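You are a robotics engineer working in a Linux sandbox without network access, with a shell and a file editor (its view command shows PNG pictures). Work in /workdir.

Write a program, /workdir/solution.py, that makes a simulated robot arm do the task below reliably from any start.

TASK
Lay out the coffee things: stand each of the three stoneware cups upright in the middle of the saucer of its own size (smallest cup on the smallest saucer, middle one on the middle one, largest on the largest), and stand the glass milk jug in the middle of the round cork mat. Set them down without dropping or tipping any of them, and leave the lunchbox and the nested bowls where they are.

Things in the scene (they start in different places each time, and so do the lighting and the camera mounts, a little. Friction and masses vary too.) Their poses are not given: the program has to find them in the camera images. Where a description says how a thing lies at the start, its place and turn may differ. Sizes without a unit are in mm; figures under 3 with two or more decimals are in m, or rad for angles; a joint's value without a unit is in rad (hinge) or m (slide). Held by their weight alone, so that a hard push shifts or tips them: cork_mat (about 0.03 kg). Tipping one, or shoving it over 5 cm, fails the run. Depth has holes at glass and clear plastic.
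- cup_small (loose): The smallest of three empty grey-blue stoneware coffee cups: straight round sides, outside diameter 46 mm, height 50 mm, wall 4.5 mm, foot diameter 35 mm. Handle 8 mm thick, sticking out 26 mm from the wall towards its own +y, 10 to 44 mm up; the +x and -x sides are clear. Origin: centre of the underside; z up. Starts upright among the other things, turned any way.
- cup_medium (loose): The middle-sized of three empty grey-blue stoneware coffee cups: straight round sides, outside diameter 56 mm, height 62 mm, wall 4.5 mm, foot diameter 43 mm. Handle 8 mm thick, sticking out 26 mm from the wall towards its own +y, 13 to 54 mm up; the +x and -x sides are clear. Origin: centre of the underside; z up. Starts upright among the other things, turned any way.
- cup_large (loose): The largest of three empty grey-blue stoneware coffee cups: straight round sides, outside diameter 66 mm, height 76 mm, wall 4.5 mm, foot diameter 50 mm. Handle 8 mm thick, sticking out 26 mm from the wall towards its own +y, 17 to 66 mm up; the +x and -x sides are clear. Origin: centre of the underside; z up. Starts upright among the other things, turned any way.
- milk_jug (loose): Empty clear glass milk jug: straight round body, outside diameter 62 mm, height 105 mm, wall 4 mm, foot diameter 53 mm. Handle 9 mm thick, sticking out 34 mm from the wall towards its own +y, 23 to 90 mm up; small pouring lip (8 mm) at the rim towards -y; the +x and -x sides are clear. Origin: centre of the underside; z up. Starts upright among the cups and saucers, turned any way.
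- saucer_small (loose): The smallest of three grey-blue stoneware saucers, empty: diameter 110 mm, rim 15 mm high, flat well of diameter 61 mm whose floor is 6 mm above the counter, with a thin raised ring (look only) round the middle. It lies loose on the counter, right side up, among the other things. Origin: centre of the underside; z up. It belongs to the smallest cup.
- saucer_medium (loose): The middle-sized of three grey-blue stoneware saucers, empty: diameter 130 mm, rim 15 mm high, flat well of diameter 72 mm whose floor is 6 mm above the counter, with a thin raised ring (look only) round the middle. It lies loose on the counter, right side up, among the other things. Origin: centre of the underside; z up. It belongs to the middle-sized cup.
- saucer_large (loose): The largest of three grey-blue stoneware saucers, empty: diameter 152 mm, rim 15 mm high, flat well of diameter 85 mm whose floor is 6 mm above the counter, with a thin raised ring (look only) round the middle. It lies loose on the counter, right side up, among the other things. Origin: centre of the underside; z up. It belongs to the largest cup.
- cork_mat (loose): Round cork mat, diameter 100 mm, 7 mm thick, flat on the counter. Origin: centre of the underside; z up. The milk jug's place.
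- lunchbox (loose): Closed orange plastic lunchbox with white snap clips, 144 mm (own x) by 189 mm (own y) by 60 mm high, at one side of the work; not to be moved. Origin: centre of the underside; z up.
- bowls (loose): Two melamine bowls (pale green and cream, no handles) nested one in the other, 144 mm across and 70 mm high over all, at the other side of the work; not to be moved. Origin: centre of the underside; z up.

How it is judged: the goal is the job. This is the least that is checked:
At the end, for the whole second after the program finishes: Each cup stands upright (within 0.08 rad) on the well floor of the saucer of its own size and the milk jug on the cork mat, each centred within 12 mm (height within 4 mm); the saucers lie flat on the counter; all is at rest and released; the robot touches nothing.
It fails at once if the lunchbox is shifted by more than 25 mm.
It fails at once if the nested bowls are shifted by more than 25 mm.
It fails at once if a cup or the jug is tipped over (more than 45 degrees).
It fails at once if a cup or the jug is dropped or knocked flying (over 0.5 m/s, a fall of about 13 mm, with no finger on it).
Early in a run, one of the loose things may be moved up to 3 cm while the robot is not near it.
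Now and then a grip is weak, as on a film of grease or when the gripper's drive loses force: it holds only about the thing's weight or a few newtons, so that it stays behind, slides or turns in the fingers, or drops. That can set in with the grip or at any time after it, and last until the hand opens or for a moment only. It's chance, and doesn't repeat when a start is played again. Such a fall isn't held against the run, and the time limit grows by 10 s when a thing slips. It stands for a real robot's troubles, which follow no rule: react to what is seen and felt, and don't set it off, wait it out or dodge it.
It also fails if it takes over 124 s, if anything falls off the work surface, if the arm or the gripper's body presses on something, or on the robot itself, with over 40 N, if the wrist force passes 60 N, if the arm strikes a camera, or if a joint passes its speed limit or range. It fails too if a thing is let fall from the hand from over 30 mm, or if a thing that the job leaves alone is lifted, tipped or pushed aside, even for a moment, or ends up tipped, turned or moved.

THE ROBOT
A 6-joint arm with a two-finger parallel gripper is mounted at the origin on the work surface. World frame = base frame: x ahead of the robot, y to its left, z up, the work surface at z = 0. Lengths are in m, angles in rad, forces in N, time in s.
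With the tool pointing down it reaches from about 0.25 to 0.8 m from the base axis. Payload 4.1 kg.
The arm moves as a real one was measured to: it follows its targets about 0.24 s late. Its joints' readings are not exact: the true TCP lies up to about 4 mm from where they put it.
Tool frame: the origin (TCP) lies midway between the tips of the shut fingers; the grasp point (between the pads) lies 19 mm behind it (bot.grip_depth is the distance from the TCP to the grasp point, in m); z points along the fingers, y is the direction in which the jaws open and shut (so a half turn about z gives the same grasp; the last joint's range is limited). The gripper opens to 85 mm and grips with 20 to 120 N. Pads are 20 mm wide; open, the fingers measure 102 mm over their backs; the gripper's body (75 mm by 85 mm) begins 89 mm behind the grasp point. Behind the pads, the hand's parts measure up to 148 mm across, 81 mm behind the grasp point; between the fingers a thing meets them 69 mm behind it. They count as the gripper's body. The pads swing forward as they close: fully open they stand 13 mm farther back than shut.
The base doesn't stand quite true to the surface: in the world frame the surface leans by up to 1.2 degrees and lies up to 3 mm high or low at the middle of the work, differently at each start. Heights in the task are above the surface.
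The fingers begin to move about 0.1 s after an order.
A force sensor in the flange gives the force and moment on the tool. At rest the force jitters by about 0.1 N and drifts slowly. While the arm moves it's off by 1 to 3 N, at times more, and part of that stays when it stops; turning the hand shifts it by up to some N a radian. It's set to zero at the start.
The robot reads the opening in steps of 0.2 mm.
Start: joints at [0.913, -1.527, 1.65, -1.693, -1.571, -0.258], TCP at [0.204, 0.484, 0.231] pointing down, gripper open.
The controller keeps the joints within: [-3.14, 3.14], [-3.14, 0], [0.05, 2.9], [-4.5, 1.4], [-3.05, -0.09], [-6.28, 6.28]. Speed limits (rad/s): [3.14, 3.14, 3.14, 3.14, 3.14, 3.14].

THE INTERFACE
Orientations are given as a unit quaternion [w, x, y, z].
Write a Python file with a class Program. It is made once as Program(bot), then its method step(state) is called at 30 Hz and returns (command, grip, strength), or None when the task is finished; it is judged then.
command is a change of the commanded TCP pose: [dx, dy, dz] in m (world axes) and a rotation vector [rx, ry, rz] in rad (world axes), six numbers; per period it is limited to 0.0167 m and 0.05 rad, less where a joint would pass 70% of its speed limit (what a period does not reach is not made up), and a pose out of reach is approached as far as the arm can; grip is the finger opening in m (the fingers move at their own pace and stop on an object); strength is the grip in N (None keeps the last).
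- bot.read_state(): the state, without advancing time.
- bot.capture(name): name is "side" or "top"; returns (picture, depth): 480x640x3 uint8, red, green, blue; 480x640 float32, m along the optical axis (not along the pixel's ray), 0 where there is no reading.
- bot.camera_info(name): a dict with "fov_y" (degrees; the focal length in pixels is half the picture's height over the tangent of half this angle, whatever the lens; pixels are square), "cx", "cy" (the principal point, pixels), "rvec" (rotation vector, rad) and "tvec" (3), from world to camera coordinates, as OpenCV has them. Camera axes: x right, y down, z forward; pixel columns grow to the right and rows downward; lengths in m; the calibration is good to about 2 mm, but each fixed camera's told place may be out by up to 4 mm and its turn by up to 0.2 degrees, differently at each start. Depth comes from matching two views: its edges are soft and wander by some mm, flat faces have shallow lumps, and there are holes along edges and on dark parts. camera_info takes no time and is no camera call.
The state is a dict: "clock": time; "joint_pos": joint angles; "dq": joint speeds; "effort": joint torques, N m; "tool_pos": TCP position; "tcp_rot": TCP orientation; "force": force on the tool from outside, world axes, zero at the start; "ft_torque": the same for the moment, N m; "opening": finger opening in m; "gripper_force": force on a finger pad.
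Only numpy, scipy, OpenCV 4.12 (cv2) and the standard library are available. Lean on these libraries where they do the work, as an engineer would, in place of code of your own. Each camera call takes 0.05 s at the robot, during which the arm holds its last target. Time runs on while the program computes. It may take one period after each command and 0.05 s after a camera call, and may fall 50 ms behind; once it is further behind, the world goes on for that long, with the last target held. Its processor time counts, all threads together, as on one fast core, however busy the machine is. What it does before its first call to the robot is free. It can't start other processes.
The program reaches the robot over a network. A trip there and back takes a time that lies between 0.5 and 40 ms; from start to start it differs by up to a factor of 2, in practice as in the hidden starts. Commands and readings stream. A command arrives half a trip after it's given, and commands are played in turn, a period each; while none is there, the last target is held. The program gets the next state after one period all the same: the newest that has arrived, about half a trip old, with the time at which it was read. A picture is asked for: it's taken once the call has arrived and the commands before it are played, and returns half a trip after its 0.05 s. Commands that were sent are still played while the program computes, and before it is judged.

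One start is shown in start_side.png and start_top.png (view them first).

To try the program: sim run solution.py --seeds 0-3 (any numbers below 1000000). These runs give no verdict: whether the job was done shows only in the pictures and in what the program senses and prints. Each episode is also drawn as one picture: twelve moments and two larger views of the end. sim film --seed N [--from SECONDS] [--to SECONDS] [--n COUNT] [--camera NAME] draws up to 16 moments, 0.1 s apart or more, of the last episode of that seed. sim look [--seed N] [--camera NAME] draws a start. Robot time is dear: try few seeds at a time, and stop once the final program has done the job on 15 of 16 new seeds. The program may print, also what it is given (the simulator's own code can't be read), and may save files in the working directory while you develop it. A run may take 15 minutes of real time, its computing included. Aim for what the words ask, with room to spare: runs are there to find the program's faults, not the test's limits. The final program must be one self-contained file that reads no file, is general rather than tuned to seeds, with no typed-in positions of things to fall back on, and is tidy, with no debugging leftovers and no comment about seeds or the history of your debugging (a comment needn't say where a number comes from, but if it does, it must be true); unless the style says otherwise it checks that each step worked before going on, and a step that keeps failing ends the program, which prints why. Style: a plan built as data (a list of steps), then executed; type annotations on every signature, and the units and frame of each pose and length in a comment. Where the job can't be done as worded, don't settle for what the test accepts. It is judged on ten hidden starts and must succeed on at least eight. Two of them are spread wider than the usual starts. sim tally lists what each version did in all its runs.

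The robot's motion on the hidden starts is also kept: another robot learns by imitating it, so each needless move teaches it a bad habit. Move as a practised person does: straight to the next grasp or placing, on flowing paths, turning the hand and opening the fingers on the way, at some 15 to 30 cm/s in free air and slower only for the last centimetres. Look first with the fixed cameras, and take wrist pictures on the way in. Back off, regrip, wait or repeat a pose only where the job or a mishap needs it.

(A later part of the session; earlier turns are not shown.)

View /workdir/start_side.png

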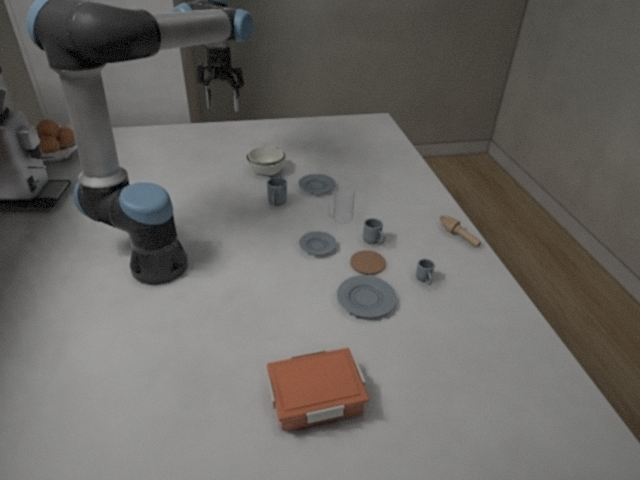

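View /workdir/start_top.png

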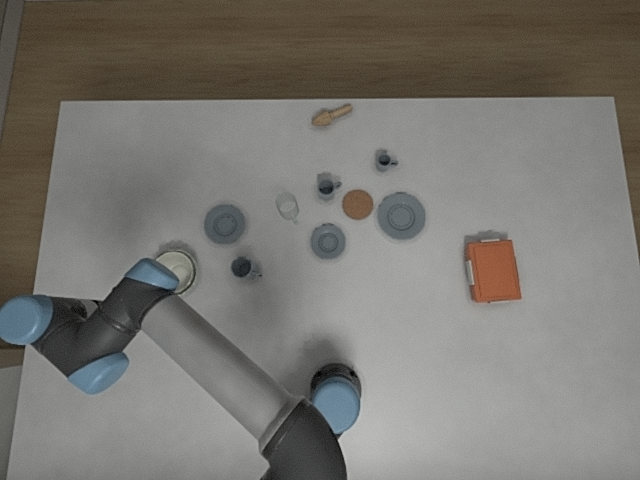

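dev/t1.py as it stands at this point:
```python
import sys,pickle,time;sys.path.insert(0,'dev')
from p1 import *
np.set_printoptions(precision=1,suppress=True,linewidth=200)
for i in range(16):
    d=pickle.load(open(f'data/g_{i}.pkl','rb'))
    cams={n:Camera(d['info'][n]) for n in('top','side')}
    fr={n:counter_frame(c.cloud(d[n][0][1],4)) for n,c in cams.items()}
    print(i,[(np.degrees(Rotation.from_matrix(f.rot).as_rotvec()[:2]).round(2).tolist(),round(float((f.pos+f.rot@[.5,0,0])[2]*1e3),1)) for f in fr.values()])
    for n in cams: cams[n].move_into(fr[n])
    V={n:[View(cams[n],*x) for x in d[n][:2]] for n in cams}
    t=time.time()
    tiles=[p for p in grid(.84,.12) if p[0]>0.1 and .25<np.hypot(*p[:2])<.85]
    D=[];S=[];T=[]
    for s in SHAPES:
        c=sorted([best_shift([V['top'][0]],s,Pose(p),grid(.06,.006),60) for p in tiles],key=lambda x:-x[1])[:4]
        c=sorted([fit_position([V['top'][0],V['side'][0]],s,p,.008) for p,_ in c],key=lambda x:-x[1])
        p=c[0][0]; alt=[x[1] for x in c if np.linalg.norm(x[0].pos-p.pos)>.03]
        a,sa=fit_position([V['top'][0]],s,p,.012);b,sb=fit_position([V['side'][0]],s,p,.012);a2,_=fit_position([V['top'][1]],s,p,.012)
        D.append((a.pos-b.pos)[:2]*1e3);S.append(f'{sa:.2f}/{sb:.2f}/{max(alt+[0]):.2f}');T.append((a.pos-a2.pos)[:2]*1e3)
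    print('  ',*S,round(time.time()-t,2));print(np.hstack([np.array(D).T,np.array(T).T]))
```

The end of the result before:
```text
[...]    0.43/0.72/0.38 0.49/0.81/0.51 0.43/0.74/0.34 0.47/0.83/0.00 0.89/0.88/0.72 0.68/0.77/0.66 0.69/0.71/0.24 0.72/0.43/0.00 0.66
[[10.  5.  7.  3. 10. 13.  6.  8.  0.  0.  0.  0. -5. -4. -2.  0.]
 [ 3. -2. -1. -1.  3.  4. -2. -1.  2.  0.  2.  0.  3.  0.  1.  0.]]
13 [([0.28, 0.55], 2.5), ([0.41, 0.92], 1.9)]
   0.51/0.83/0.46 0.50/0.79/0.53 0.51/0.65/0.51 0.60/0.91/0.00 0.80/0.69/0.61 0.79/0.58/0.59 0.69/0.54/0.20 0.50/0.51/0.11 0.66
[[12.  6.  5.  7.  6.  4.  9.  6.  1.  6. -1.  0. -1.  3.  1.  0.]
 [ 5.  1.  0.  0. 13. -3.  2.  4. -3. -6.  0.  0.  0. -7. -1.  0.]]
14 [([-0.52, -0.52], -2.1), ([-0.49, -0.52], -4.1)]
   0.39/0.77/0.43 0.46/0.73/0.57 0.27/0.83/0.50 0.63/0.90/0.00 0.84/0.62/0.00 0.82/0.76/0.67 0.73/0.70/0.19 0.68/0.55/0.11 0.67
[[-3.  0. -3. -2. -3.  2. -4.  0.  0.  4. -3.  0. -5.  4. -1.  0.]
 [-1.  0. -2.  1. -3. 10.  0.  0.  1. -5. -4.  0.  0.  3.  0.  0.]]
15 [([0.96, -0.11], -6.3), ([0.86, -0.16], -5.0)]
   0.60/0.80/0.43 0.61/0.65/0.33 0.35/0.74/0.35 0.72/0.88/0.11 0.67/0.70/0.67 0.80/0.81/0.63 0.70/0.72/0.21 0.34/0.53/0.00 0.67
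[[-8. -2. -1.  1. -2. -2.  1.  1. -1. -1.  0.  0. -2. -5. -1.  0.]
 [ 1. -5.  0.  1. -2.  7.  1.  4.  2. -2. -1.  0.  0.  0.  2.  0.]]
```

```bash
cd /workdir; cat > dev/v2.py <<'E'
import pickle,cv2,numpy as np
rows=[]
for i,n,sl in((7,'top',np.s_[145:275,250:440]),(13,'top',np.s_[160:290,200:390]),(2,'side',np.s_[160:290,230:420]),(8,'side',np.s_[200:330,250:440])):
    d=pickle.load(open(f'data/g_{i}.pkl','rb'));im,z=d[n][0]
    f=cv2.GaussianBlur(im.astype('f4'),(0,0),.8);w=(f[...,2]-f[...,0])/f.sum(2);w=w[sl]-np.median(w[sl])
    c=cv2.cvtColor(np.clip(128+w*2000,0,255).astype('u1'),cv2.COLOR_GRAY2BGR)
    rows.append(np.hstack([cv2.resize(a,None,fx=4,fy=4,interpolation=cv2.INTER_CUBIC) for a in(im[sl][...,::-1],c)]))
cv2.imwrite('pics/v.png',np.vstack(rows))
E
python3 dev/v2.py
```

View /workdir/pics/v.png

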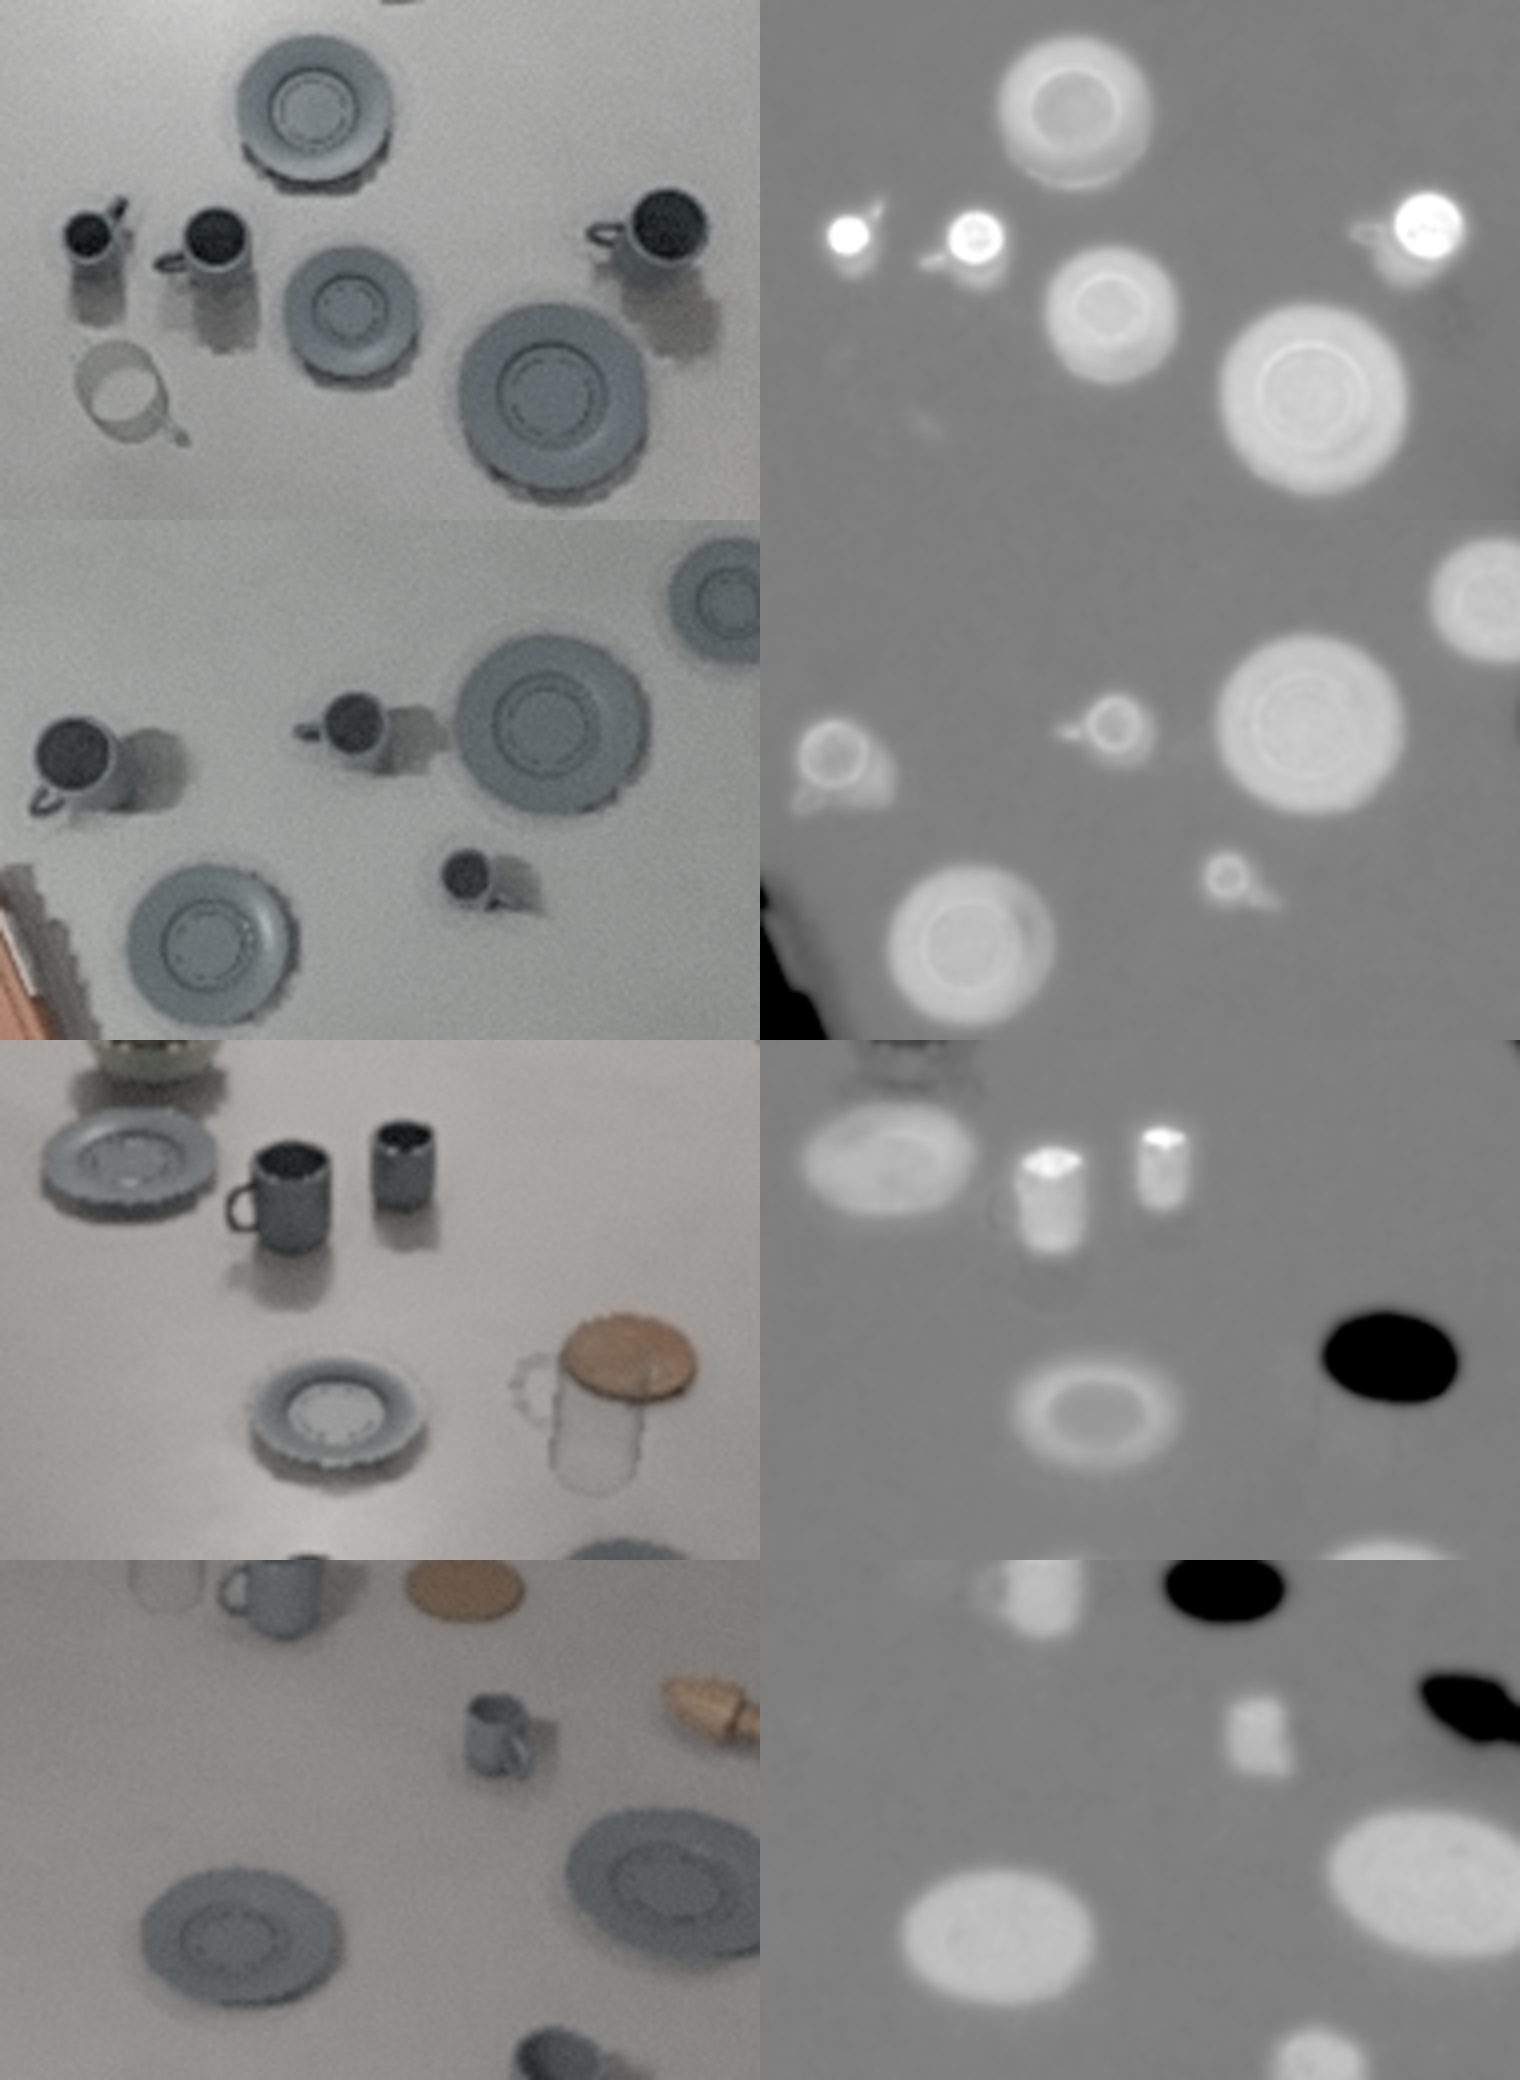

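```bash
cd /workdir; cat > dev/p1.py <<'E'
"""Lay out the coffee things: each cup on its saucer, the milk jug on the cork mat.

Units are m, rad, s and N. Unless a comment says otherwise, positions are in the COUNTER
frame: the robot's base frame, leaned and shifted so that the counter is the plane z = 0.
"""
from __future__ import annotations

import itertools
from dataclasses import dataclass, field
from typing import Any, Callable, Generator

import cv2
import numpy as np
from scipy.spatial.transform import Rotation

Array = np.ndarray
UP = np.array([0.0, 0.0, 1.0])
cv2.setNumThreads(1)


class Failure(Exception):
    """The job cannot go on; the message says why."""


def turn(yaw: float) -> Array:
    """Rotation matrix for `yaw` (rad) about the vertical."""
    c, s = np.cos(yaw), np.sin(yaw)
    return np.array([[c, -s, 0.0], [s, c, 0.0], [0.0, 0.0, 1.0]])


def grid(reach: float, pitch: float) -> Array:
    """Level shifts (n x 3, m) on a square grid, up to `reach` (m) along x and y."""
    ticks = pitch * np.arange(-round(reach / pitch), round(reach / pitch) + 1)
    return np.array(np.meshgrid(ticks, ticks, 0.0)).reshape(3, -1).T


def apart(a: Array, b: Array) -> Array:
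    """Level distance (m) between points (m); broadcasts."""
    return np.hypot(a[..., 0] - b[..., 0], a[..., 1] - b[..., 1])


@dataclass(frozen=True, eq=False)
class Pose:
    """An origin (m) and a rotation matrix."""
    pos: Array
    rot: Array = field(default_factory=lambda: np.eye(3))

    def __matmul__(self, inner: Pose) -> Pose:
        """`inner`, given in this pose's frame, in the frame that this pose is given in."""
        return Pose(self.pos + self.rot @ inner.pos, self.rot @ inner.rot)

    def inverse(self) -> Pose:
        """The outer frame as seen from this pose."""
        return Pose(-self.pos @ self.rot, self.rot.T)

    def place(self, points: Array) -> Array:
        """`points` (n x 3, m) in this pose's frame, taken to the outer frame."""
        return points @ self.rot.T + self.pos

    @property
    def yaw(self) -> float:
        """Turn about the vertical (rad)."""
        return float(np.arctan2(self.rot[1, 0] - self.rot[0, 1], self.rot[0, 0] + self.rot[1, 1]))

    @property
    def tilt(self) -> float:
        """Angle (rad) between its own z and the vertical."""
        return float(np.arccos(np.clip(self.rot[2, 2], -1, 1)))


# ------------------------------------------------------------------------------ the things

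@dataclass(frozen=True, eq=False)
class Shape:
    """A thing's geometry in its own frame (m): origin mid-underside, z up, handle to +y."""
    name: str
    material: str  # "stoneware", "glass" or "cork": decides how it shows in a picture
    radius: float
    height: float
    hull: Array    # n x 3: points whose convex hull is the body
    seat: float = 0.0            # saucers and mat: height of the floor that a vessel stands on
    handle: Array | None = None  # vessels: n x 3 points along the middle of the handle


def rings(*circles: tuple[float, float]) -> Array:
    """Points (n x 3, m) on level circles about the z axis, each given as (radius, z) in m."""
    angles = np.linspace(0, 2 * np.pi, 36, endpoint=False)
    return np.array([(r * np.cos(a), r * np.sin(a), z) for r, z in circles for a in angles])


def vessel(name: str, material: str, diameter: float, height: float, foot: float,
           handle: tuple[float, float, float]) -> Shape:
    """A cup or jug; sizes in m, `handle` as (how far it sticks out, lowest z, highest z)."""
    radius, (out, low, high), half_thickness = diameter / 2, handle, 0.004
    arc = np.linspace(0.15, np.pi - 0.15, 16)
    spine = np.c_[0 * arc, radius + (out - half_thickness) * np.sin(arc) ** 0.7,
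                  (low + high) / 2 + ((high - low) / 2 - half_thickness) * np.cos(arc)]
    hull = rings((foot / 2, 0.0), (radius, 0.008), (radius, height))
    return Shape(name, material, radius, height, hull, handle=spine)


def saucer(name: str, diameter: float, well: float) -> Shape:
    """A saucer with the given outer and well diameters (m)."""
    hull = rings((well / 2, 0.0), (diameter / 2, 0.012), (diameter / 2, 0.015))
    return Shape(name, "stoneware", diameter / 2, 0.015, hull, seat=0.006)


# Each vessel, with the base it belongs on.
PAIRS: dict[Shape, Shape] = {
    vessel("small cup", "stoneware", 0.046, 0.050, 0.035, (0.026, 0.010, 0.044)):
        saucer("small saucer", 0.110, 0.061),
    vessel("medium cup", "stoneware", 0.056, 0.062, 0.043, (0.026, 0.013, 0.054)):
        saucer("medium saucer", 0.130, 0.072),
    vessel("large cup", "stoneware", 0.066, 0.076, 0.050, (0.026, 0.017, 0.066)):
        saucer("large saucer", 0.152, 0.085),
    vessel("milk jug", "glass", 0.062, 0.105, 0.053, (0.034, 0.023, 0.090)):
        Shape("cork mat", "cork", 0.050, 0.007, rings((0.050, 0.0), (0.050, 0.007)), seat=0.007),
}
SHAPES: list[Shape] = [*PAIRS, *PAIRS.values()]


# ------------------------------------------------------------------------------ seeing

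REACH = (0.25, 0.82)  # m from the base axis: the band in which things are looked for


class Camera:
    """A fixed pinhole camera. `pose` is in the base frame until `level` is called."""

    def __init__(self, info: dict[str, Any]) -> None:
        self.focal = 240 / np.tan(np.radians(info["fov_y"]) / 2)  # pixels
        self.principal = np.array([info["cx"], info["cy"]])       # pixels
        self.pose = Pose(np.array(info["tvec"]), cv2.Rodrigues(np.array(info["rvec"]))[0]).inverse()
        self.depth_scale = 1.0
        v, u = np.mgrid[:480, :640]
        self.rays = np.dstack([(u - info["cx"]) / self.focal, (v - info["cy"]) / self.focal,
                               np.ones(u.shape)]).astype(np.float32)  # camera frame, at depth 1

    def project(self, points: Array) -> Array:
        """Pixel (column, row) of each of `points` (... x 3, m)."""
        local = (points - self.pose.pos) @ self.pose.rot
        return (self.focal * local[..., :2] / local[..., 2:] + self.principal).astype(np.float32)

    def cloud(self, depth: Array, stride: int) -> Array:
        """Points (n x 3, m) of every `stride`th depth pixel, in reach and ahead of the base."""
        depth, rays = depth[::stride, ::stride], self.rays[::stride, ::stride]
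        points = self.pose.place((rays * depth[..., None])[depth > 0] * self.depth_scale)
        radius = np.hypot(points[:, 0], points[:, 1])
        return points[(radius > REACH[0]) & (radius < REACH[1]) & (points[:, 0] > 0)]

    def level(self, seen: Array, agreed: Array) -> None:
        """Go over to the counter frame, given the counter plane as `seen` here and as `agreed`."""
        above = self.pose.pos[2] - seen @ (*self.pose.pos[:2], 1)
        lift = (agreed - seen) @ WORK_MIDDLE
        self.depth_scale = 1 - lift / above
        self.pose = plane_frame(seen + (0, 0, lift)).inverse() @ self.pose


WORK_MIDDLE = np.array([sum(REACH) / 2, 0.0, 1.0])  # (x, y, 1), m, base frame


def fit_plane(points: Array) -> Array:
    """The counter as (a, b, c) of z = a x + b y + c, from `points` (n x 3, m, base frame)."""
    terms, plane = np.c_[points[:, :2], np.ones(len(points))], np.zeros(3)
    for band in (0.03, 0.012, 0.006, 0.005):  # m
        near = np.abs(terms @ plane - points[:, 2]) < band
        plane = np.linalg.lstsq(terms[near], points[near, 2], rcond=None)[0]
    return plane


def plane_frame(plane: Array) -> Pose:
    """The counter frame in the base frame, for a plane as `fit_plane` gives it."""
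    return Pose(plane[2] * UP, Rotation.from_rotvec([plane[1], -plane[0], 0.0]).as_matrix())


def sample(image: Array, pixels: Array) -> Array:
    """`image` read at `pixels` (m x n x 2); NaN outside it."""
    return cv2.remap(image, pixels, None, cv2.INTER_LINEAR, borderValue=np.nan)


class View:
    """One picture, turned into maps (0 to 1) of where each material shows."""

    def __init__(self, camera: Camera, picture: Array, depth: Array) -> None:
        self.camera = camera
        self.depth = cv2.medianBlur(depth, 3)
        climb = camera.rays @ (camera.pose.rot[2] * camera.depth_scale).astype(np.float32)
        hole = self.depth == 0
        self.height = self.depth * climb + np.float32(camera.pose.pos[2])  # m above the counter
        self.height[hole] = -1.0
        # Blueness relative to the counter: shadows leave it unchanged.
        red, green, blue = cv2.split(cv2.GaussianBlur(picture.astype(np.float32), (5, 5), 0.9))
        blueness = (blue - red) / (red + green + blue + 1)
        blueness -= np.median(blueness[::8, ::8][np.abs(self.height[::8, ::8]) < 0.005])
        self.maps = {"stoneware": np.clip(blueness / 0.03, 0, 1),
                     "cork": np.clip(blueness / -0.15, 0, 1),
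                     "glass": cv2.GaussianBlur(hole.astype(np.float32), (5, 5), 0.9)}
        self._unhidden: dict[tuple[str, float], Array] = {}

    def unhidden(self, shape: Shape, pose: Pose) -> Array:
        """The map of the shape's material, NaN wherever something taller is in the way."""
        key = shape.material, round(pose.pos[2] + shape.height + 0.02, 2)
        if key not in self._unhidden:
            taller = cv2.dilate((self.height > key[1]).view(np.uint8), np.ones((5, 5)))
            self._unhidden[key] = np.where(taller, np.float32("nan"), self.maps[shape.material])
        return self._unhidden[key]

    def outline(self, shape: Shape, pose: Pose) -> Array:
        """The corners (n x 2, pixels) of the body's outline."""
        return cv2.convexHull(self.camera.project(pose.place(shape.hull)))[:, 0]

    def contrast(self, shape: Shape, pose: Pose, shifts: Array, count: int) -> Array:
        """Material just inside less just outside the outline, at `count` places round it.

        One row for each of `shifts` (n x 3, m) of the pose; NaN where the outline is hidden.
        """
        corners = self.outline(shape, pose) @ (1, 1j)
        corners = np.r_[corners, corners[0]]
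        length = np.r_[0, np.abs(np.diff(corners)).cumsum()]
        along = np.linspace(0, length[-1], count, endpoint=False)
        before, edge, after = (np.interp((along + d) % length[-1], length, corners) for d in (-1, 0, 1))
        outward = -2j * (after - before) / np.abs(after - before)  # 2 pixels long
        probes = np.r_[edge - outward, edge + outward]
        middle = pose.pos + pose.rot[:, 2] * shape.height / 2
        slide = self.camera.project(middle + shifts) - self.camera.project(middle)
        pixels = (slide.view(np.complex64) + probes.astype(np.complex64)).view(np.float32)
        values = sample(self.unhidden(shape, pose), pixels.reshape(len(shifts), -1, 2))
        return values[:, :count] - values[:, count:]

    def handle_evidence(self, shape: Shape, pose: Pose, yaws: Array) -> Array:
        """For each of `yaws` (rad): positive if the handle shows there, negative if it is missing."""
        spines = np.array([pose.place(shape.handle @ turn(yaw).T) for yaw in yaws])
        pixels = self.camera.project(spines)
        found = sample(self.unhidden(shape, pose), pixels)
        if shape.material == "stoneware":
            raised = np.abs(sample(self.height, pixels) - pose.pos[2]) / 0.025
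            found = (np.minimum(2 * found, 1) + np.clip(2 * raised - 1, -0.5, 1)) / 2
        body = np.zeros(self.height.shape, np.float32)
        corners = np.rint(self.outline(shape, pose)).astype(np.int32)
        cv2.polylines(cv2.fillConvexPoly(body, corners, 1), [corners], True, 1, 3)
        return np.nansum((found - 0.4) * (1 - sample(body, pixels)), axis=1)


@dataclass(frozen=True)
class Fit:
    """A pose found in pictures."""
    pose: Pose
    score: float    # mean contrast round the outline: near 1 if all of it shows, 0 if none
    visible: float  # share of the outline that nothing taller hides


def best_shift(views: list[View], shape: Shape, pose: Pose, shifts: Array, count: int = 48) -> Fit:
    """`pose` moved by the one of `shifts` (n x 3, m) at which the outline fits best."""
    contrast = np.hstack([view.contrast(shape, pose, shifts, count) for view in views])
    hidden = np.isnan(contrast)
    scores = np.where(hidden, 0, contrast).mean(1)
    best = scores.argmax()
    return Fit(Pose(pose.pos + shifts[best], pose.rot), float(scores[best]), 1 - hidden[best].mean())


def fit_position(views: list[View], shape: Shape, pose: Pose, reach: float) -> Fit:
    """Slide `shape` up to `reach` (m) over the counter to where it fits best."""
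    coarse = best_shift(views, shape, pose, grid(reach, 0.003))
    return best_shift(views, shape, coarse.pose, grid(0.003, 0.0005), 96)


def fit_yaw(views: list[View], shape: Shape, pose: Pose) -> Pose:
    """Turn a vessel about its own axis to where its handle is seen."""
    yaws = np.linspace(0, 2 * np.pi, 48, endpoint=False)
    evidence = sum(view.handle_evidence(shape, pose, yaws) for view in views)
    evidence = sum(np.roll(evidence, k) * (3 - abs(k)) for k in range(-2, 3))
    return Pose(pose.pos, pose.rot @ turn(yaws[evidence.argmax()]))


def search(views: list[View], shape: Shape) -> list[Fit]:
    """The places in reach where `shape` fits best, best first."""
    tiles = [tile for tile in grid(0.84, 0.14)
             if tile[0] > 0.1 and REACH[0] < np.linalg.norm(tile) < REACH[1] + 0.04]
    shifts = grid(0.07, 0.005)
    rough = [best_shift(views, shape, Pose(tile), shifts, 20) for tile in tiles]
    rough.sort(key=lambda fit: -fit.score)
    fine = [fit_position(views, shape, fit.pose, 0.009) for fit in rough[:5]]
    return sorted(fine, key=lambda fit: -fit.score)
E
cat > dev/t1.py <<'E'
import sys,pickle,time;sys.path.insert(0,'dev')
from p1 import *
np.set_printoptions(precision=1,suppress=True,linewidth=200)
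ims=[];ALL=[]
for i in range(16):
    d=pickle.load(open(f'data/g_{i}.pkl','rb'))
    cams={n:Camera(d['info'][n]) for n in('top','side')}
    pl={n:fit_plane(c.cloud(d[n][0][1],4)) for n,c in cams.items()}
    ag=np.mean(list(pl.values()),0);ag[2]-=.7*ag@WORK_MIDDLE
    for n in cams: cams[n].level(pl[n],ag)
    t=time.time()
    V={n:[View(cams[n],*x) for x in d[n][:2]] for n in cams};tv=(time.time()-t)/4
    t=time.time()
    D=[];S=[];T=[];row=[]
    for s in SHAPES:
        c=search([V['top'][0]],s)
        p=c[0].pose; alt=[x.score for x in c if apart(x.pose.pos,p.pos)>.03]
        a=c[0];b=fit_position([V['side'][0]],s,p,.018);a2=fit_position([V['top'][1]],s,p,.012)
        D.append((a.pose.pos-b.pose.pos)[:2]*1e3);S.append(f'{a.score:.2f}/{b.score:.2f}/{max(alt+[0]):.2f}');T.append((a.pose.pos-a2.pose.pos)[:2]*1e3)
        if s.handle is not None:
            yaws=np.linspace(0,2*np.pi,48,endpoint=False)
            ev=V['top'][0].handle_evidence(s,a.pose,yaws)+V['side'][0].handle_evidence(s,b.pose,yaws)
            ev=sum(np.roll(ev,k)*(3-abs(k)) for k in range(-2,3));R=turn(yaws[ev.argmax()])
            for n,f in(('top',a),('side',b)):
                v=V[n][0];po=Pose(f.pose.pos,R);c0=v.camera.project(po.pos+UP*s.height/2).round().astype(int)-29
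                im=v.picture if 0 else d[n][0][0]
                im=cv2.resize(im[c0[1]:c0[1]+58,c0[0]:c0[0]+58,::-1],None,fx=2,fy=2,interpolation=cv2.INTER_CUBIC);im=cv2.convertScaleAbs(im,alpha=1.4)
                for q in np.vstack([v.outline(s,po)[::2],v.camera.project(po.place(s.handle))[::2]]):
                    x,y=((q-c0+.5)*2-.5).round().astype(int)
                    if 0<=x<116 and 0<=y<116: im[y,x]=(0,0,255)
                row.append(im)
    ims.append(np.hstack(row));D=np.array(D);m=np.median(D,0);ALL.append(D-m)
    print(i,*S,round(time.time()-t,2),round(tv,4),m);print(np.hstack([(D-m).T,np.array(T).T]))
print(np.median(np.array(ALL),0).T,np.std(ALL,0).T)
cv2.imwrite('pics/v.png',np.hstack([np.vstack(ims[:8]),np.vstack(ims[8:])]))
E
OMP_NUM_THREADS=1 python3 dev/t1.py
```

View /workdir/pics/v.png

```text
0 0.73/0.60/0.61 0.69/0.57/0.58 0.67/0.55/0.45 0.83/0.87/0.18 0.79/0.68/0.37 0.79/0.70/0.37 0.78/0.61/0.35 0.73/0.58/0.10 0.17 0.0038 [5.5 1.3]
[[ 0.   1.5  2.5 -1.  -0.5  0.   0.5 -0.5  0.   0.5  0.   0.   0.   0.   0.   0. ]
 [-1.8 -0.3 -0.8 -1.8  0.8  0.8  4.3  0.3  0.5  0.   0.   0.   0.   0.5  0.   0. ]]
1 0.67/0.65/0.65 0.68/0.67/0.61 0.74/0.60/0.38 0.90/0.94/0.22 0.80/0.66/0.38 0.81/0.68/0.37 0.80/0.71/0.33 0.77/0.65/0.13 0.17 0.0035 [-3.  14.5]
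[[ 0.  -0.5  1.5 -0.5 -1.5  0.   1.   0.5  0.  -0.5  0.  -0.5  0.   0.5  0.   0. ]
 [ 1.5  1.5 -2.  -3.5  2.5 -0.5  0.5 -1.   0.   0.   0.   0.   0.   0.   0.   0. ]]
2 0.68/0.38/0.64 0.70/0.53/0.65 0.69/0.52/0.46 0.89/0.87/0.18 0.83/0.57/0.37 0.79/0.34/0.39 0.70/0.48/0.38 0.74/0.48/0.11 0.17 0.0029 [2.  2.3]
[[-1.5  0.  -0.5  0.5 -1.   0.   2.   0.   0.5  0.   0.5  0.5 -0.5  0.   0.   0.5]
 [ 1.3  0.3  0.8 -5.8 -4.8  0.3 -0.2 -3.8  0.5  0.   0.5  0.   0.   0.   0.   0.5]]
3 0.66/0.44/0.65 0.66/0.60/0.60 0.61/0.43/0.41 0.84/0.85/0.18 0.78/0.43/0.37 0.76/0.58/0.38 0.74/0.39/0.37 0.72/0.54/0.10 0.17 0.0029 [2.  6.5]
[[-1.   1.5  1.5 -2.  -0.5  0.5  3.  -1.   0.   0.   0.   0.   0.   0.   0.5  0. ]
 [ 1.   2.  -7.  -1.  -1.5  4.5  9.  -3.5  0.   0.   0.   0.5 -0.5  0.   0.5  0. ]]
4 0.71/0.47/0.58 0.69/0.53/0.61 0.68/0.54/0.46 0.86/0.94/0.17 0.80/0.63/0.36 0.78/0.59/0.37 0.77/0.62/0.34 0.75/0.51/0.08 0.17 0.0034 [ 0.5 -2.5]
[[ 1.5  1.5  3.  -3.  -0.5 -1.5 -1.   0.5  0.  -0.5  0.   0.   0.   0.   0.   0. ]
 [ 1.5  0.5  1.5 -1.  -1.5  1.  -0.5 -2.5  0.   0.5  0.   0.  -0.5  0.   0.   0. ]]
5 0.66/0.55/0.63 0.66/0.60/0.61 0.65/0.61/0.46 0.91/0.83/0.27 0.82/0.67/0.38 0.80/0.68/0.38 0.79/0.60/0.38 0.72/0.61/0.11 0.17 0.0028 [-0.3  0. ]
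[[ 0.7  0.3  1.3 -2.8 -1.8  0.3 -0.3 -1.3  0.5  0.   0.5  0.   0.   0.  -0.5  0. ]
 [-0.5 -0.5  0.5 -1.5  1.   1.   2.5 -1.   0.   0.   0.   0.   0.  -0.5  0.   0. ]]
6 0.63/0.50/0.54 0.57/0.42/0.55 0.50/0.62/0.40 0.88/0.88/0.18 0.73/0.72/0.37 0.74/0.61/0.34 0.72/0.60/0.29 0.55/0.61/0.09 0.17 0.0026 [-3.5 -5.3]
[[  3.5   4.    1.5  -0.5  -1.   -1.5  -1.    0.5  -0.5   0.5   0.5   0.    0.    0.    0.    0. ]
 [-15.7  -4.3  -0.8  -1.7   2.8   0.8   1.3   1.3   0.    0.    0.    0.    0.    0.5   0.    0. ]]
7 0.65/0.39/0.58 0.67/0.38/0.64 0.70/0.37/0.39 0.86/0.96/0.20 0.74/0.58/0.49 0.61/0.54/0.39 0.77/0.62/0.35 0.69/0.40/0.09 0.17 0.0029 [ 2.3 -2. ]
[[-1.3  1.8 -0.2  0.3  0.3 -1.3  0.3 -0.2  0.   0.  -0.5  0.  -0.5 -0.5  0.   0. ]
 [ 4.5 -2.   0.  -4.5  1.5  0.   1.  -1.   0.  -0.5  0.  -0.5  0.   0.   0.   0. ]]
8 0.63/0.54/0.61 0.71/0.47/0.60 0.68/0.53/0.40 0.91/0.94/0.23 0.78/0.61/0.37 0.79/0.59/0.39 0.79/0.62/0.36 0.69/0.46/0.15 0.17 0.003 [2.5 7.5]
[[ 0.   0.   0.5 -0.  -1.5 -1.   0.   0.   0.  -0.5 -0.5  0.   0.   0.5  0.   0. ]
 [ 3.  -2.5  2.5 -0.5 -1.   0.5 -1.   0.5  0.   0.   0.   0.  -0.5  0.   0.   0. ]]
9 0.63/0.39/0.57 0.65/0.43/0.62 0.65/0.40/0.44 0.79/0.96/0.18 0.79/0.53/0.38 0.80/0.56/0.37 0.80/0.44/0.35 0.73/0.49/0.10 0.17 0.0023 [10.  1.]
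[[ 1.   0.5  0.  -1.5  0.5 -2.  -2.   0.  -0.5 -0.5 -0.5  0.   0.   0.   0.   0. ]
 [-0.5  1.5  4.  -1.5  2.  -0.5  0.5 -1.5  0.5  0.5 -0.5  0.   0.   0.  -0.5  0. ]]
10 0.66/0.39/0.63 0.69/0.10/0.55 0.62/0.14/0.37 0.90/0.87/0.19 0.74/0.53/0.39 0.72/0.47/0.34 0.77/0.45/0.32 0.71/0.39/0.06 0.17 0.0028 [ 1.7 -7.8]
[[ -0.3   7.8   0.3  -1.7   1.3  -1.3   0.3  -2.2  -0.5   0.    0.    0.    0.    0.    0.    0. ]
 [  0.2 -13.3  -2.8  -1.7   2.3  -0.2   0.8   1.8   0.    0.    0.    0.    0.    0.    0.5   0. ]]
11 0.68/0.49/0.59 0.63/0.46/0.59 0.65/0.52/0.44 0.84/0.95/0.21 0.82/0.60/0.37 0.81/0.59/0.37 0.80/0.58/0.35 0.71/0.42/0.09 0.17 0.0028 [-4.8 -0.3]
[[ 3.3  2.3  1.8 -2.7 -0.8 -0.3 -0.8  0.2 -1.   0.  -0.5  0.   0.   0.   0.   0. ]
 [ 0.8 -0.3  0.3 -2.3 -1.8  0.3  0.8 -0.3 -0.5  0.   0.   0.  -0.5  0.  -0.5  0. ]]
12 0.68/0.70/0.61 0.67/0.70/0.59 0.69/0.67/0.43 0.89/0.66/0.20 0.71/0.72/0.36 0.79/0.72/0.39 0.78/0.74/0.35 0.76/0.63/0.13 0.17 0.0029 [ 6.5 -3.3]
[[ 4.  -1.  -0.5 -1.  -2.5  2.5  0.5  2.   0.   0.   0.5  0.   0.   0.5  0.   0. ]
 [ 0.8 -0.8 -0.3 -4.3  2.3  0.2 -0.3  0.2  0.  -0.5  0.5  0.   0.5  0.  -0.5  0. ]]
13 0.60/0.68/0.54 0.55/0.66/0.53 0.51/0.58/0.44 0.87/0.94/0.18 0.77/0.66/0.45 0.66/0.52/0.35 0.76/0.56/0.31 0.60/0.59/0.09 0.17 0.0031 [6.7 2.8]
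[[ 3.3  2.3 -1.2 -1.2  0.3  0.3 -0.3 -1.2 -0.5  0.   0.   0.   0.5  0.   0.   0. ]
 [-7.8 -7.3  3.3 -2.3  1.3  4.8  2.2 -1.3 -0.5  0.   0.   0.  -0.5  0.   0.   0. ]]
14 0.66/0.62/0.61 0.73/0.77/0.66 0.68/0.56/0.41 0.90/0.87/0.18 0.78/0.72/0.36 0.80/0.70/0.39 0.76/0.63/0.36 0.70/0.61/0.06 0.17 0.0034 [0.3 6. ]
[[-0.8  1.3 -4.8 -1.3  1.2  0.3  0.8 -0.3  0.   0.   0.   0.   0.   0.   0.   0. ]
 [ 2.  -3.   6.5 -2.5  1.5 -0.5  0.5 -1.  -0.5  0.5  0.   0.   0.   0.   0.   0. ]]
15 0.47/0.58/0.46 0.52/0.55/0.43 0.47/0.61/0.37 0.86/0.87/0.18 0.59/0.61/0.37 0.70/0.74/0.36 0.63/0.72/0.32 0.56/0.55/0.10 0.17 0.0023 [0.8 5.5]
[[ -0.8   3.8  -1.8  -0.8  -0.8   1.8   0.8   1.3  -0.5   0.    0.   -0.5  -0.5   0.    0.    0. ]
 [-18.5  -9.    2.   -1.5  -0.5   2.5   1.5   0.5   0.5   0.    0.    0.    0.5   0.    0.    0. ]]
[[ 0.   1.5  0.4 -1.1 -0.6  0.   0.3  0. ]
 [ 0.8 -0.6  0.4 -1.7  1.1  0.4  0.8 -1. ]] [[1.8 2.1 1.8 1.  1.  1.2 1.2 1. ]
 [6.4 4.1 3.  1.4 2.  1.6 2.3 1.5]]
```

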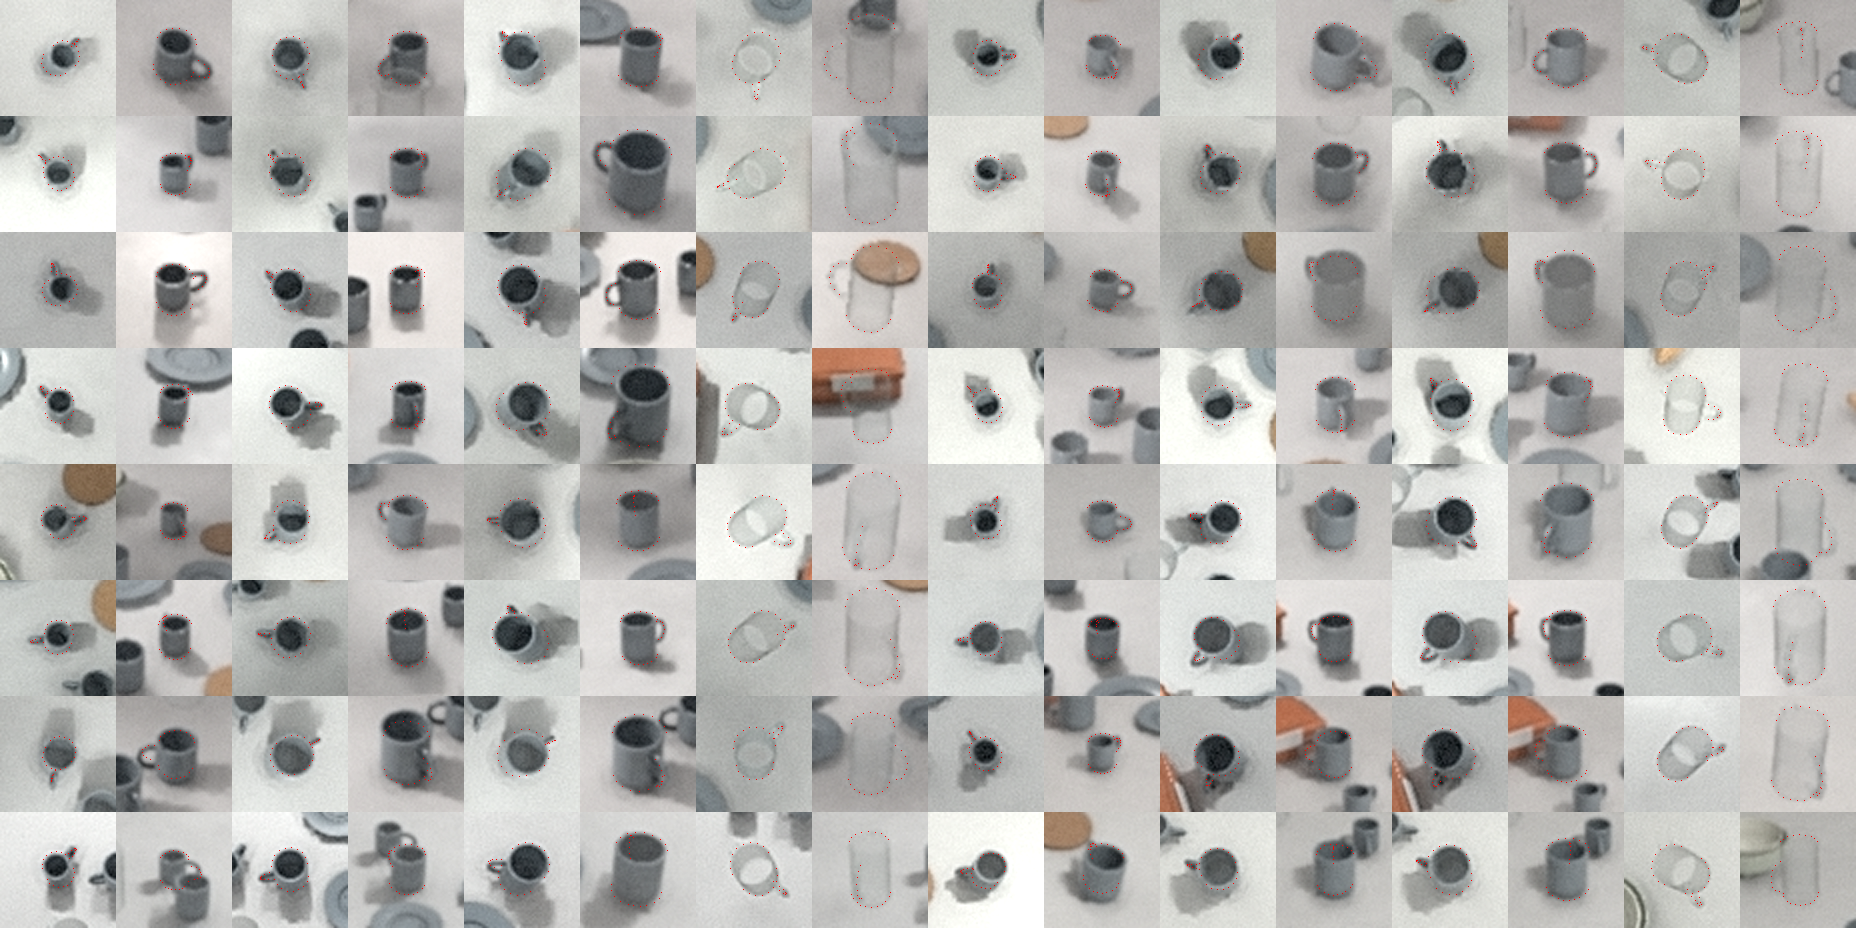

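```bash
cd /workdir; python3 - <<'E'
s=open('dev/p1.py').read()
s=s.replace('''    handle: Array | None = None  # vessels: n x 3 points along the middle of the handle
''','''    handle: Array | None = None  # vessels: n x 3 points along the middle of the handle
    mouth: Array | None = None   # cups: n x 3 points round the inner edge of the rim
''')
s=s.replace('''    return Shape(name, material, radius, height, hull, handle=spine)''','''    mouth = rings((radius - CUP_WALL, height)) if material == "stoneware" else None
    return Shape(name, material, radius, height, hull, handle=spine, mouth=mouth)''')
s=s.replace('''@dataclass(frozen=True, eq=False)
class Shape''','''CUP_WALL = 0.0045  # m


@dataclass(frozen=True, eq=False)
class Shape''')
a=s.index('        self._unhidden: dict');b=s.index('    def handle_evidence')
s=s[:a].rstrip()[:-1]+''',
                     "dark": -2.5 * cv2.log(cv2.GaussianBlur(grey, (3, 3), 0.5) + 5)}
        self._unhidden: dict[tuple[str, float], Array] = {}

    def unhidden(self, name: str, top: float) -> Array:
        """The map `name`, NaN wherever something clearly above `top` (m) is in the way."""
        key = name, round(top + 0.02, 2)
        if key not in self._unhidden:
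            taller = cv2.dilate((self.height > key[1]).view(np.uint8), np.ones((5, 5)))
            self._unhidden[key] = np.where(taller, np.float32("nan"), self.maps[name])
        return self._unhidden[key]

    def outline(self, points: Array) -> Array:
        """The corners (n x 2, pixels) of the convex outline of `points` (m x 3, m)."""
        return cv2.convexHull(self.camera.project(points))[:, 0]

    def contrast(self, shape: Shape, pose: Pose, shifts: Array, count: int) -> Array:
        """A map's value just inside less just outside, at `count` places round each contour.

        The contours are the body's outline and, for a cup, its dark mouth. There is one row
        for each of `shifts` (n x 3, m) of the pose; NaN marks hidden places.
        """
        contours = [(shape.material, shape.hull, 2.0)]  # map, points, half width in pixels
        if shape.mouth is not None:
            contours.append(("dark", shape.mouth, 1.0))
        columns = []
        for name, points, width in contours:
            points = pose.place(points)
            corners = self.outline(points) @ (1, 1j)  # pixels as complex numbers
            corners = np.r_[corners, corners[0]]
            length = np.r_[0, np.abs(np.diff(corners)).cumsum()]
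            along = np.linspace(0, length[-1], count, endpoint=False)
            before, edge, after = (np.interp((along + step) % length[-1], length, corners)
                                   for step in (-1, 0, 1))
            outward = -1j * width * (after - before) / np.abs(after - before)
            probes = np.r_[edge - outward, edge + outward].astype(np.complex64)
            middle = points.mean(0)
            slide = self.camera.project(middle + shifts) - self.camera.project(middle)
            pixels = (slide.view(np.complex64) + probes).view(np.float32)
            values = sample(self.unhidden(name, pose.pos[2] + shape.height),
                            pixels.reshape(len(shifts), -1, 2))
            columns.append(np.clip(values[:, :count] - values[:, count:], -1, 1))
        return np.hstack(columns)

'''+s[b:]
s=s.replace("self.unhidden(shape, pose), pixels)","self.unhidden(shape.material, pose.pos[2] + shape.height), pixels)").replace("self.outline(shape, pose))","self.outline(pose.place(shape.hull)))")
s=s.replace("        self.maps = {","        grey = cv2.cvtColor(picture, cv2.COLOR_RGB2GRAY).astype(np.float32)\n        self.maps = {")
open('dev/p1.py','w').write(s)
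E
sed -i 's/v.outline(s,po)/v.outline(po.place(s.hull))/' dev/t1.py; OMP_NUM_THREADS=1 python3 dev/t1.py | cut -c1-190
```

```text
0 0.83/0.80/0.64 0.84/0.78/0.57 0.79/0.76/0.45 0.83/0.87/0.17 0.79/0.68/0.37 0.79/0.70/0.37 0.78/0.61/0.35 0.73/0.58/0.10 0.24 0.0048 [5. 1.]
[[-1.   0.5  0.5 -0.5  0.   0.   1.   0.   0.   0.   0.   0.   0.   0.   0.   0. ]
 [-0.5 -1.   0.  -1.5  1.   0.   4.5  0.5  0.   0.   0.   0.   0.   0.   0.   0. ]]
1 0.81/0.79/0.59 0.83/0.82/0.55 0.82/0.80/0.45 0.90/0.94/0.22 0.80/0.66/0.38 0.81/0.68/0.37 0.80/0.71/0.33 0.77/0.65/0.13 0.24 0.0048 [-2.5 13.8]
[[ 0.5  0.   1.  -0.5 -2.  -0.5  0.5  0.   0.5 -0.5  0.   0.   0.   0.5  0.   0. ]
 [ 2.7 -0.2 -1.3 -2.3  3.8  0.2  1.3 -0.3  0.  -0.5  0.   0.   0.   0.   0.   0. ]]
2 0.80/0.67/0.75 0.85/0.76/0.65 0.84/0.75/0.47 0.89/0.87/0.18 0.83/0.57/0.37 0.79/0.34/0.39 0.70/0.48/0.38 0.74/0.48/0.11 0.24 0.0043 [ 2.5 -1. ]
[[ 1.   0.   1.   0.  -1.  -0.5  1.5 -0.5  0.5  0.   0.   0.5  0.   0.   0.   0.5]
 [-1.   0.5  0.5 -2.5 -1.   3.5  3.  -0.5  0.   0.   0.5  0.   0.5  0.   0.   0.5]]
3 0.83/0.72/0.77 0.83/0.80/0.61 0.76/0.70/0.49 0.84/0.85/0.18 0.78/0.43/0.37 0.76/0.58/0.38 0.74/0.39/0.37 0.72/0.54/0.10 0.24 0.0041 [2.  6.3]
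[[ 1.5  0.   0.  -2.  -0.5  0.5  3.  -1.   0.   0.   0.   0.   0.   0.   0.5  0. ]
 [ 0.7  0.8 -3.7 -0.7 -1.2  4.7  9.2 -3.2  0.   0.   0.5  0.5 -0.5  0.   0.5  0. ]]
4 0.85/0.66/0.67 0.74/0.68/0.56 0.82/0.73/0.46 0.86/0.94/0.17 0.80/0.63/0.37 0.78/0.59/0.37 0.77/0.62/0.34 0.75/0.51/0.08 0.24 0.0029 [ 0.2 -4. ]
[[ 2.8  0.2  1.8 -2.7 -0.2 -1.2 -0.7  0.8  0.   0.   0.   0.   0.   0.   0.   0. ]
 [-4.  -1.5  0.   0.5  0.   2.5  1.  -1.   0.   0.   0.5  0.  -0.5  0.   0.   0. ]]
5 0.80/0.77/0.66 0.81/0.80/0.71 0.81/0.80/0.47 0.91/0.83/0.27 0.82/0.67/0.38 0.80/0.68/0.38 0.79/0.60/0.38 0.72/0.61/0.11 0.24 0.003 [-0.3 -1. ]
[[ 0.3  0.8  1.7 -2.8 -1.8  0.3 -0.3 -1.3  0.5  0.   0.5  0.   0.   0.  -0.5  0. ]
 [ 0.  -1.  -3.5 -0.5  2.   2.   3.5  0.  -0.5 -0.5 -0.5  0.   0.  -0.5  0.   0. ]]
6 0.72/0.83/0.53 0.71/0.81/0.54 0.66/0.73/0.40 0.88/0.88/0.17 0.73/0.72/0.37 0.74/0.61/0.34 0.72/0.60/0.29 0.55/0.61/0.09 0.24 0.0031 [-4.2 -5. ]
[[ 0.8  0.2  0.7 -0.2 -0.3 -0.8 -0.3  1.2  0.5  0.   0.   0.   0.   0.   0.   0. ]
 [-1.5 -1.5 -0.5 -2.   2.5  0.5  1.   1.   0.5  0.   0.   0.   0.   0.5  0.   0. ]]
7 0.83/0.64/0.75 0.84/0.61/0.71 0.85/0.67/0.46 0.86/0.96/0.20 0.74/0.58/0.49 0.61/0.54/0.39 0.77/0.62/0.35 0.69/0.40/0.09 0.24 0.0033 [ 1.5 -4.5]
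[[-0.5 -2.5 -0.5  1.   1.  -0.5  1.   0.5  0.   0.   0.   0.  -0.5 -0.5  0.   0. ]
 [-3.5 -1.5 -2.  -1.5  4.   2.5  3.5  1.5  0.  -0.5  0.   0.   0.   0.   0.   0. ]]
8 0.77/0.63/0.76 0.81/0.61/0.67 0.73/0.63/0.42 0.91/0.94/0.23 0.78/0.61/0.37 0.79/0.59/0.38 0.79/0.62/0.36 0.69/0.46/0.15 0.24 0.003 [2.3 6.5]
[[-0.2 -0.2  0.8  0.3 -1.3 -0.8  0.3  0.3 -0.5  0.5 -0.5  0.   0.   0.5  0.   0. ]
 [-2.  -3.5 -0.5  0.5  0.   1.5  0.   1.5  0.  -0.5  0.   0.  -0.5  0.   0.   0. ]]
9 0.78/0.67/0.62 0.80/0.68/0.61 0.82/0.63/0.44 0.79/0.96/0.18 0.79/0.53/0.38 0.80/0.56/0.37 0.80/0.44/0.35 0.73/0.49/0.10 0.24 0.003 [10.2  0. ]
[[ 0.2  0.3  1.3 -1.7  0.3 -2.2 -2.2 -0.2  0.   0.   0.5  0.   0.   0.   0.   0. ]
 [-2.5 -2.   1.  -0.5  3.   0.5  1.5 -0.5  0.   0.5  0.5  0.   0.   0.  -0.5  0. ]]
10 0.78/0.65/0.56 0.76/0.58/0.55 0.78/0.33/0.46 0.90/0.87/0.18 0.74/0.53/0.39 0.72/0.47/0.34 0.77/0.45/0.32 0.71/0.39/0.06 0.24 0.0032 [ 1.3 -8.3]
[[-2.3  0.7 -0.3 -1.3  1.7  0.3  0.7 -1.8 -0.5 -0.5  0.   0.   0.   0.5  0.   0. ]
 [-3.7 -4.8 -0.2 -1.2  2.8  0.2  1.3  2.3  0.  -0.5  0.   0.   0.   0.   0.5  0. ]]
11 0.74/0.62/0.73 0.74/0.61/0.68 0.70/0.60/0.45 0.84/0.95/0.21 0.82/0.60/0.37 0.81/0.59/0.37 0.80/0.58/0.35 0.71/0.42/0.09 0.24 0.0033 [-5.  -2.3]
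[[ 2.   1.5 -1.  -2.5 -0.5  0.5 -0.5  0.5  0.5  0.   0.   0.   0.   0.   0.   0. ]
 [-2.3 -2.7 -1.7 -0.3  0.2  2.8  2.8  1.8  0.5 -0.5  0.5  0.  -0.5  0.  -0.5  0. ]]
12 0.82/0.79/0.77 0.84/0.76/0.72 0.84/0.73/0.43 0.89/0.66/0.20 0.71/0.72/0.36 0.79/0.72/0.39 0.78/0.74/0.35 0.76/0.63/0.13 0.23 0.0032 [ 6.3 -4. ]
[[ 1.7 -0.7 -0.8 -0.8 -2.3  2.7  0.7  2.3  0.   0.   0.5  0.   0.   0.5  0.   0. ]
 [-1.  -0.5 -0.5 -3.5  3.   1.   0.5  1.   0.  -0.5  0.5  0.   0.5  0.  -0.5  0. ]]
13 0.76/0.79/0.61 0.74/0.81/0.53 0.75/0.78/0.42 0.87/0.94/0.18 0.77/0.66/0.45 0.66/0.52/0.35 0.76/0.56/0.31 0.60/0.59/0.09 0.24 0.0031 [6.  2.8]
[[-0.5  1.  -0.5 -0.5  1.   1.   0.5 -0.5  0.   0.   0.   0.   0.5  0.   0.   0. ]
 [ 0.2 -0.3 -0.3 -2.3  1.3  4.8  2.2 -1.3  0.5  0.   0.   0.  -0.5  0.   0.   0. ]]
14 0.83/0.76/0.76 0.83/0.68/0.70 0.81/0.63/0.45 0.90/0.87/0.18 0.78/0.72/0.36 0.80/0.70/0.39 0.76/0.63/0.36 0.70/0.61/0.06 0.23 0.0031 [0.3 5.8]
[[-0.8  0.8 -2.3 -1.3  0.8  0.3  0.8 -0.3  0.   0.   0.   0.   0.   0.   0.   0. ]
 [ 0.2 -0.3  1.3 -2.3  1.8 -0.2  0.8 -0.8 -0.5  0.   0.   0.   0.   0.   0.   0. ]]
15 0.71/0.76/0.53 0.71/0.79/0.54 0.67/0.73/0.41 0.86/0.87/0.18 0.59/0.61/0.37 0.70/0.74/0.36 0.63/0.72/0.32 0.56/0.55/0.10 0.23 0.0041 [1.8 5.3]
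[[-0.8  0.8  0.3 -1.3 -1.8  0.8 -0.3  0.3  0.5  0.   0.5  0.  -0.5  0.   0.   0. ]
 [-1.8  0.2 -2.8 -1.3 -0.3  2.8  1.8  0.8 -0.5 -0.5 -0.5  0.   0.5  0.   0.   0. ]]
[[ 0.2  0.2  0.4 -1.  -0.4  0.1  0.5  0. ]
 [-1.2 -1.  -0.5 -1.4  1.5  1.8  1.6  0.3]] [[1.3 0.9 1.  1.1 1.2 1.1 1.1 0.9]
 [1.8 1.4 1.4 1.1 1.6 1.6 2.2 1.4]]
```

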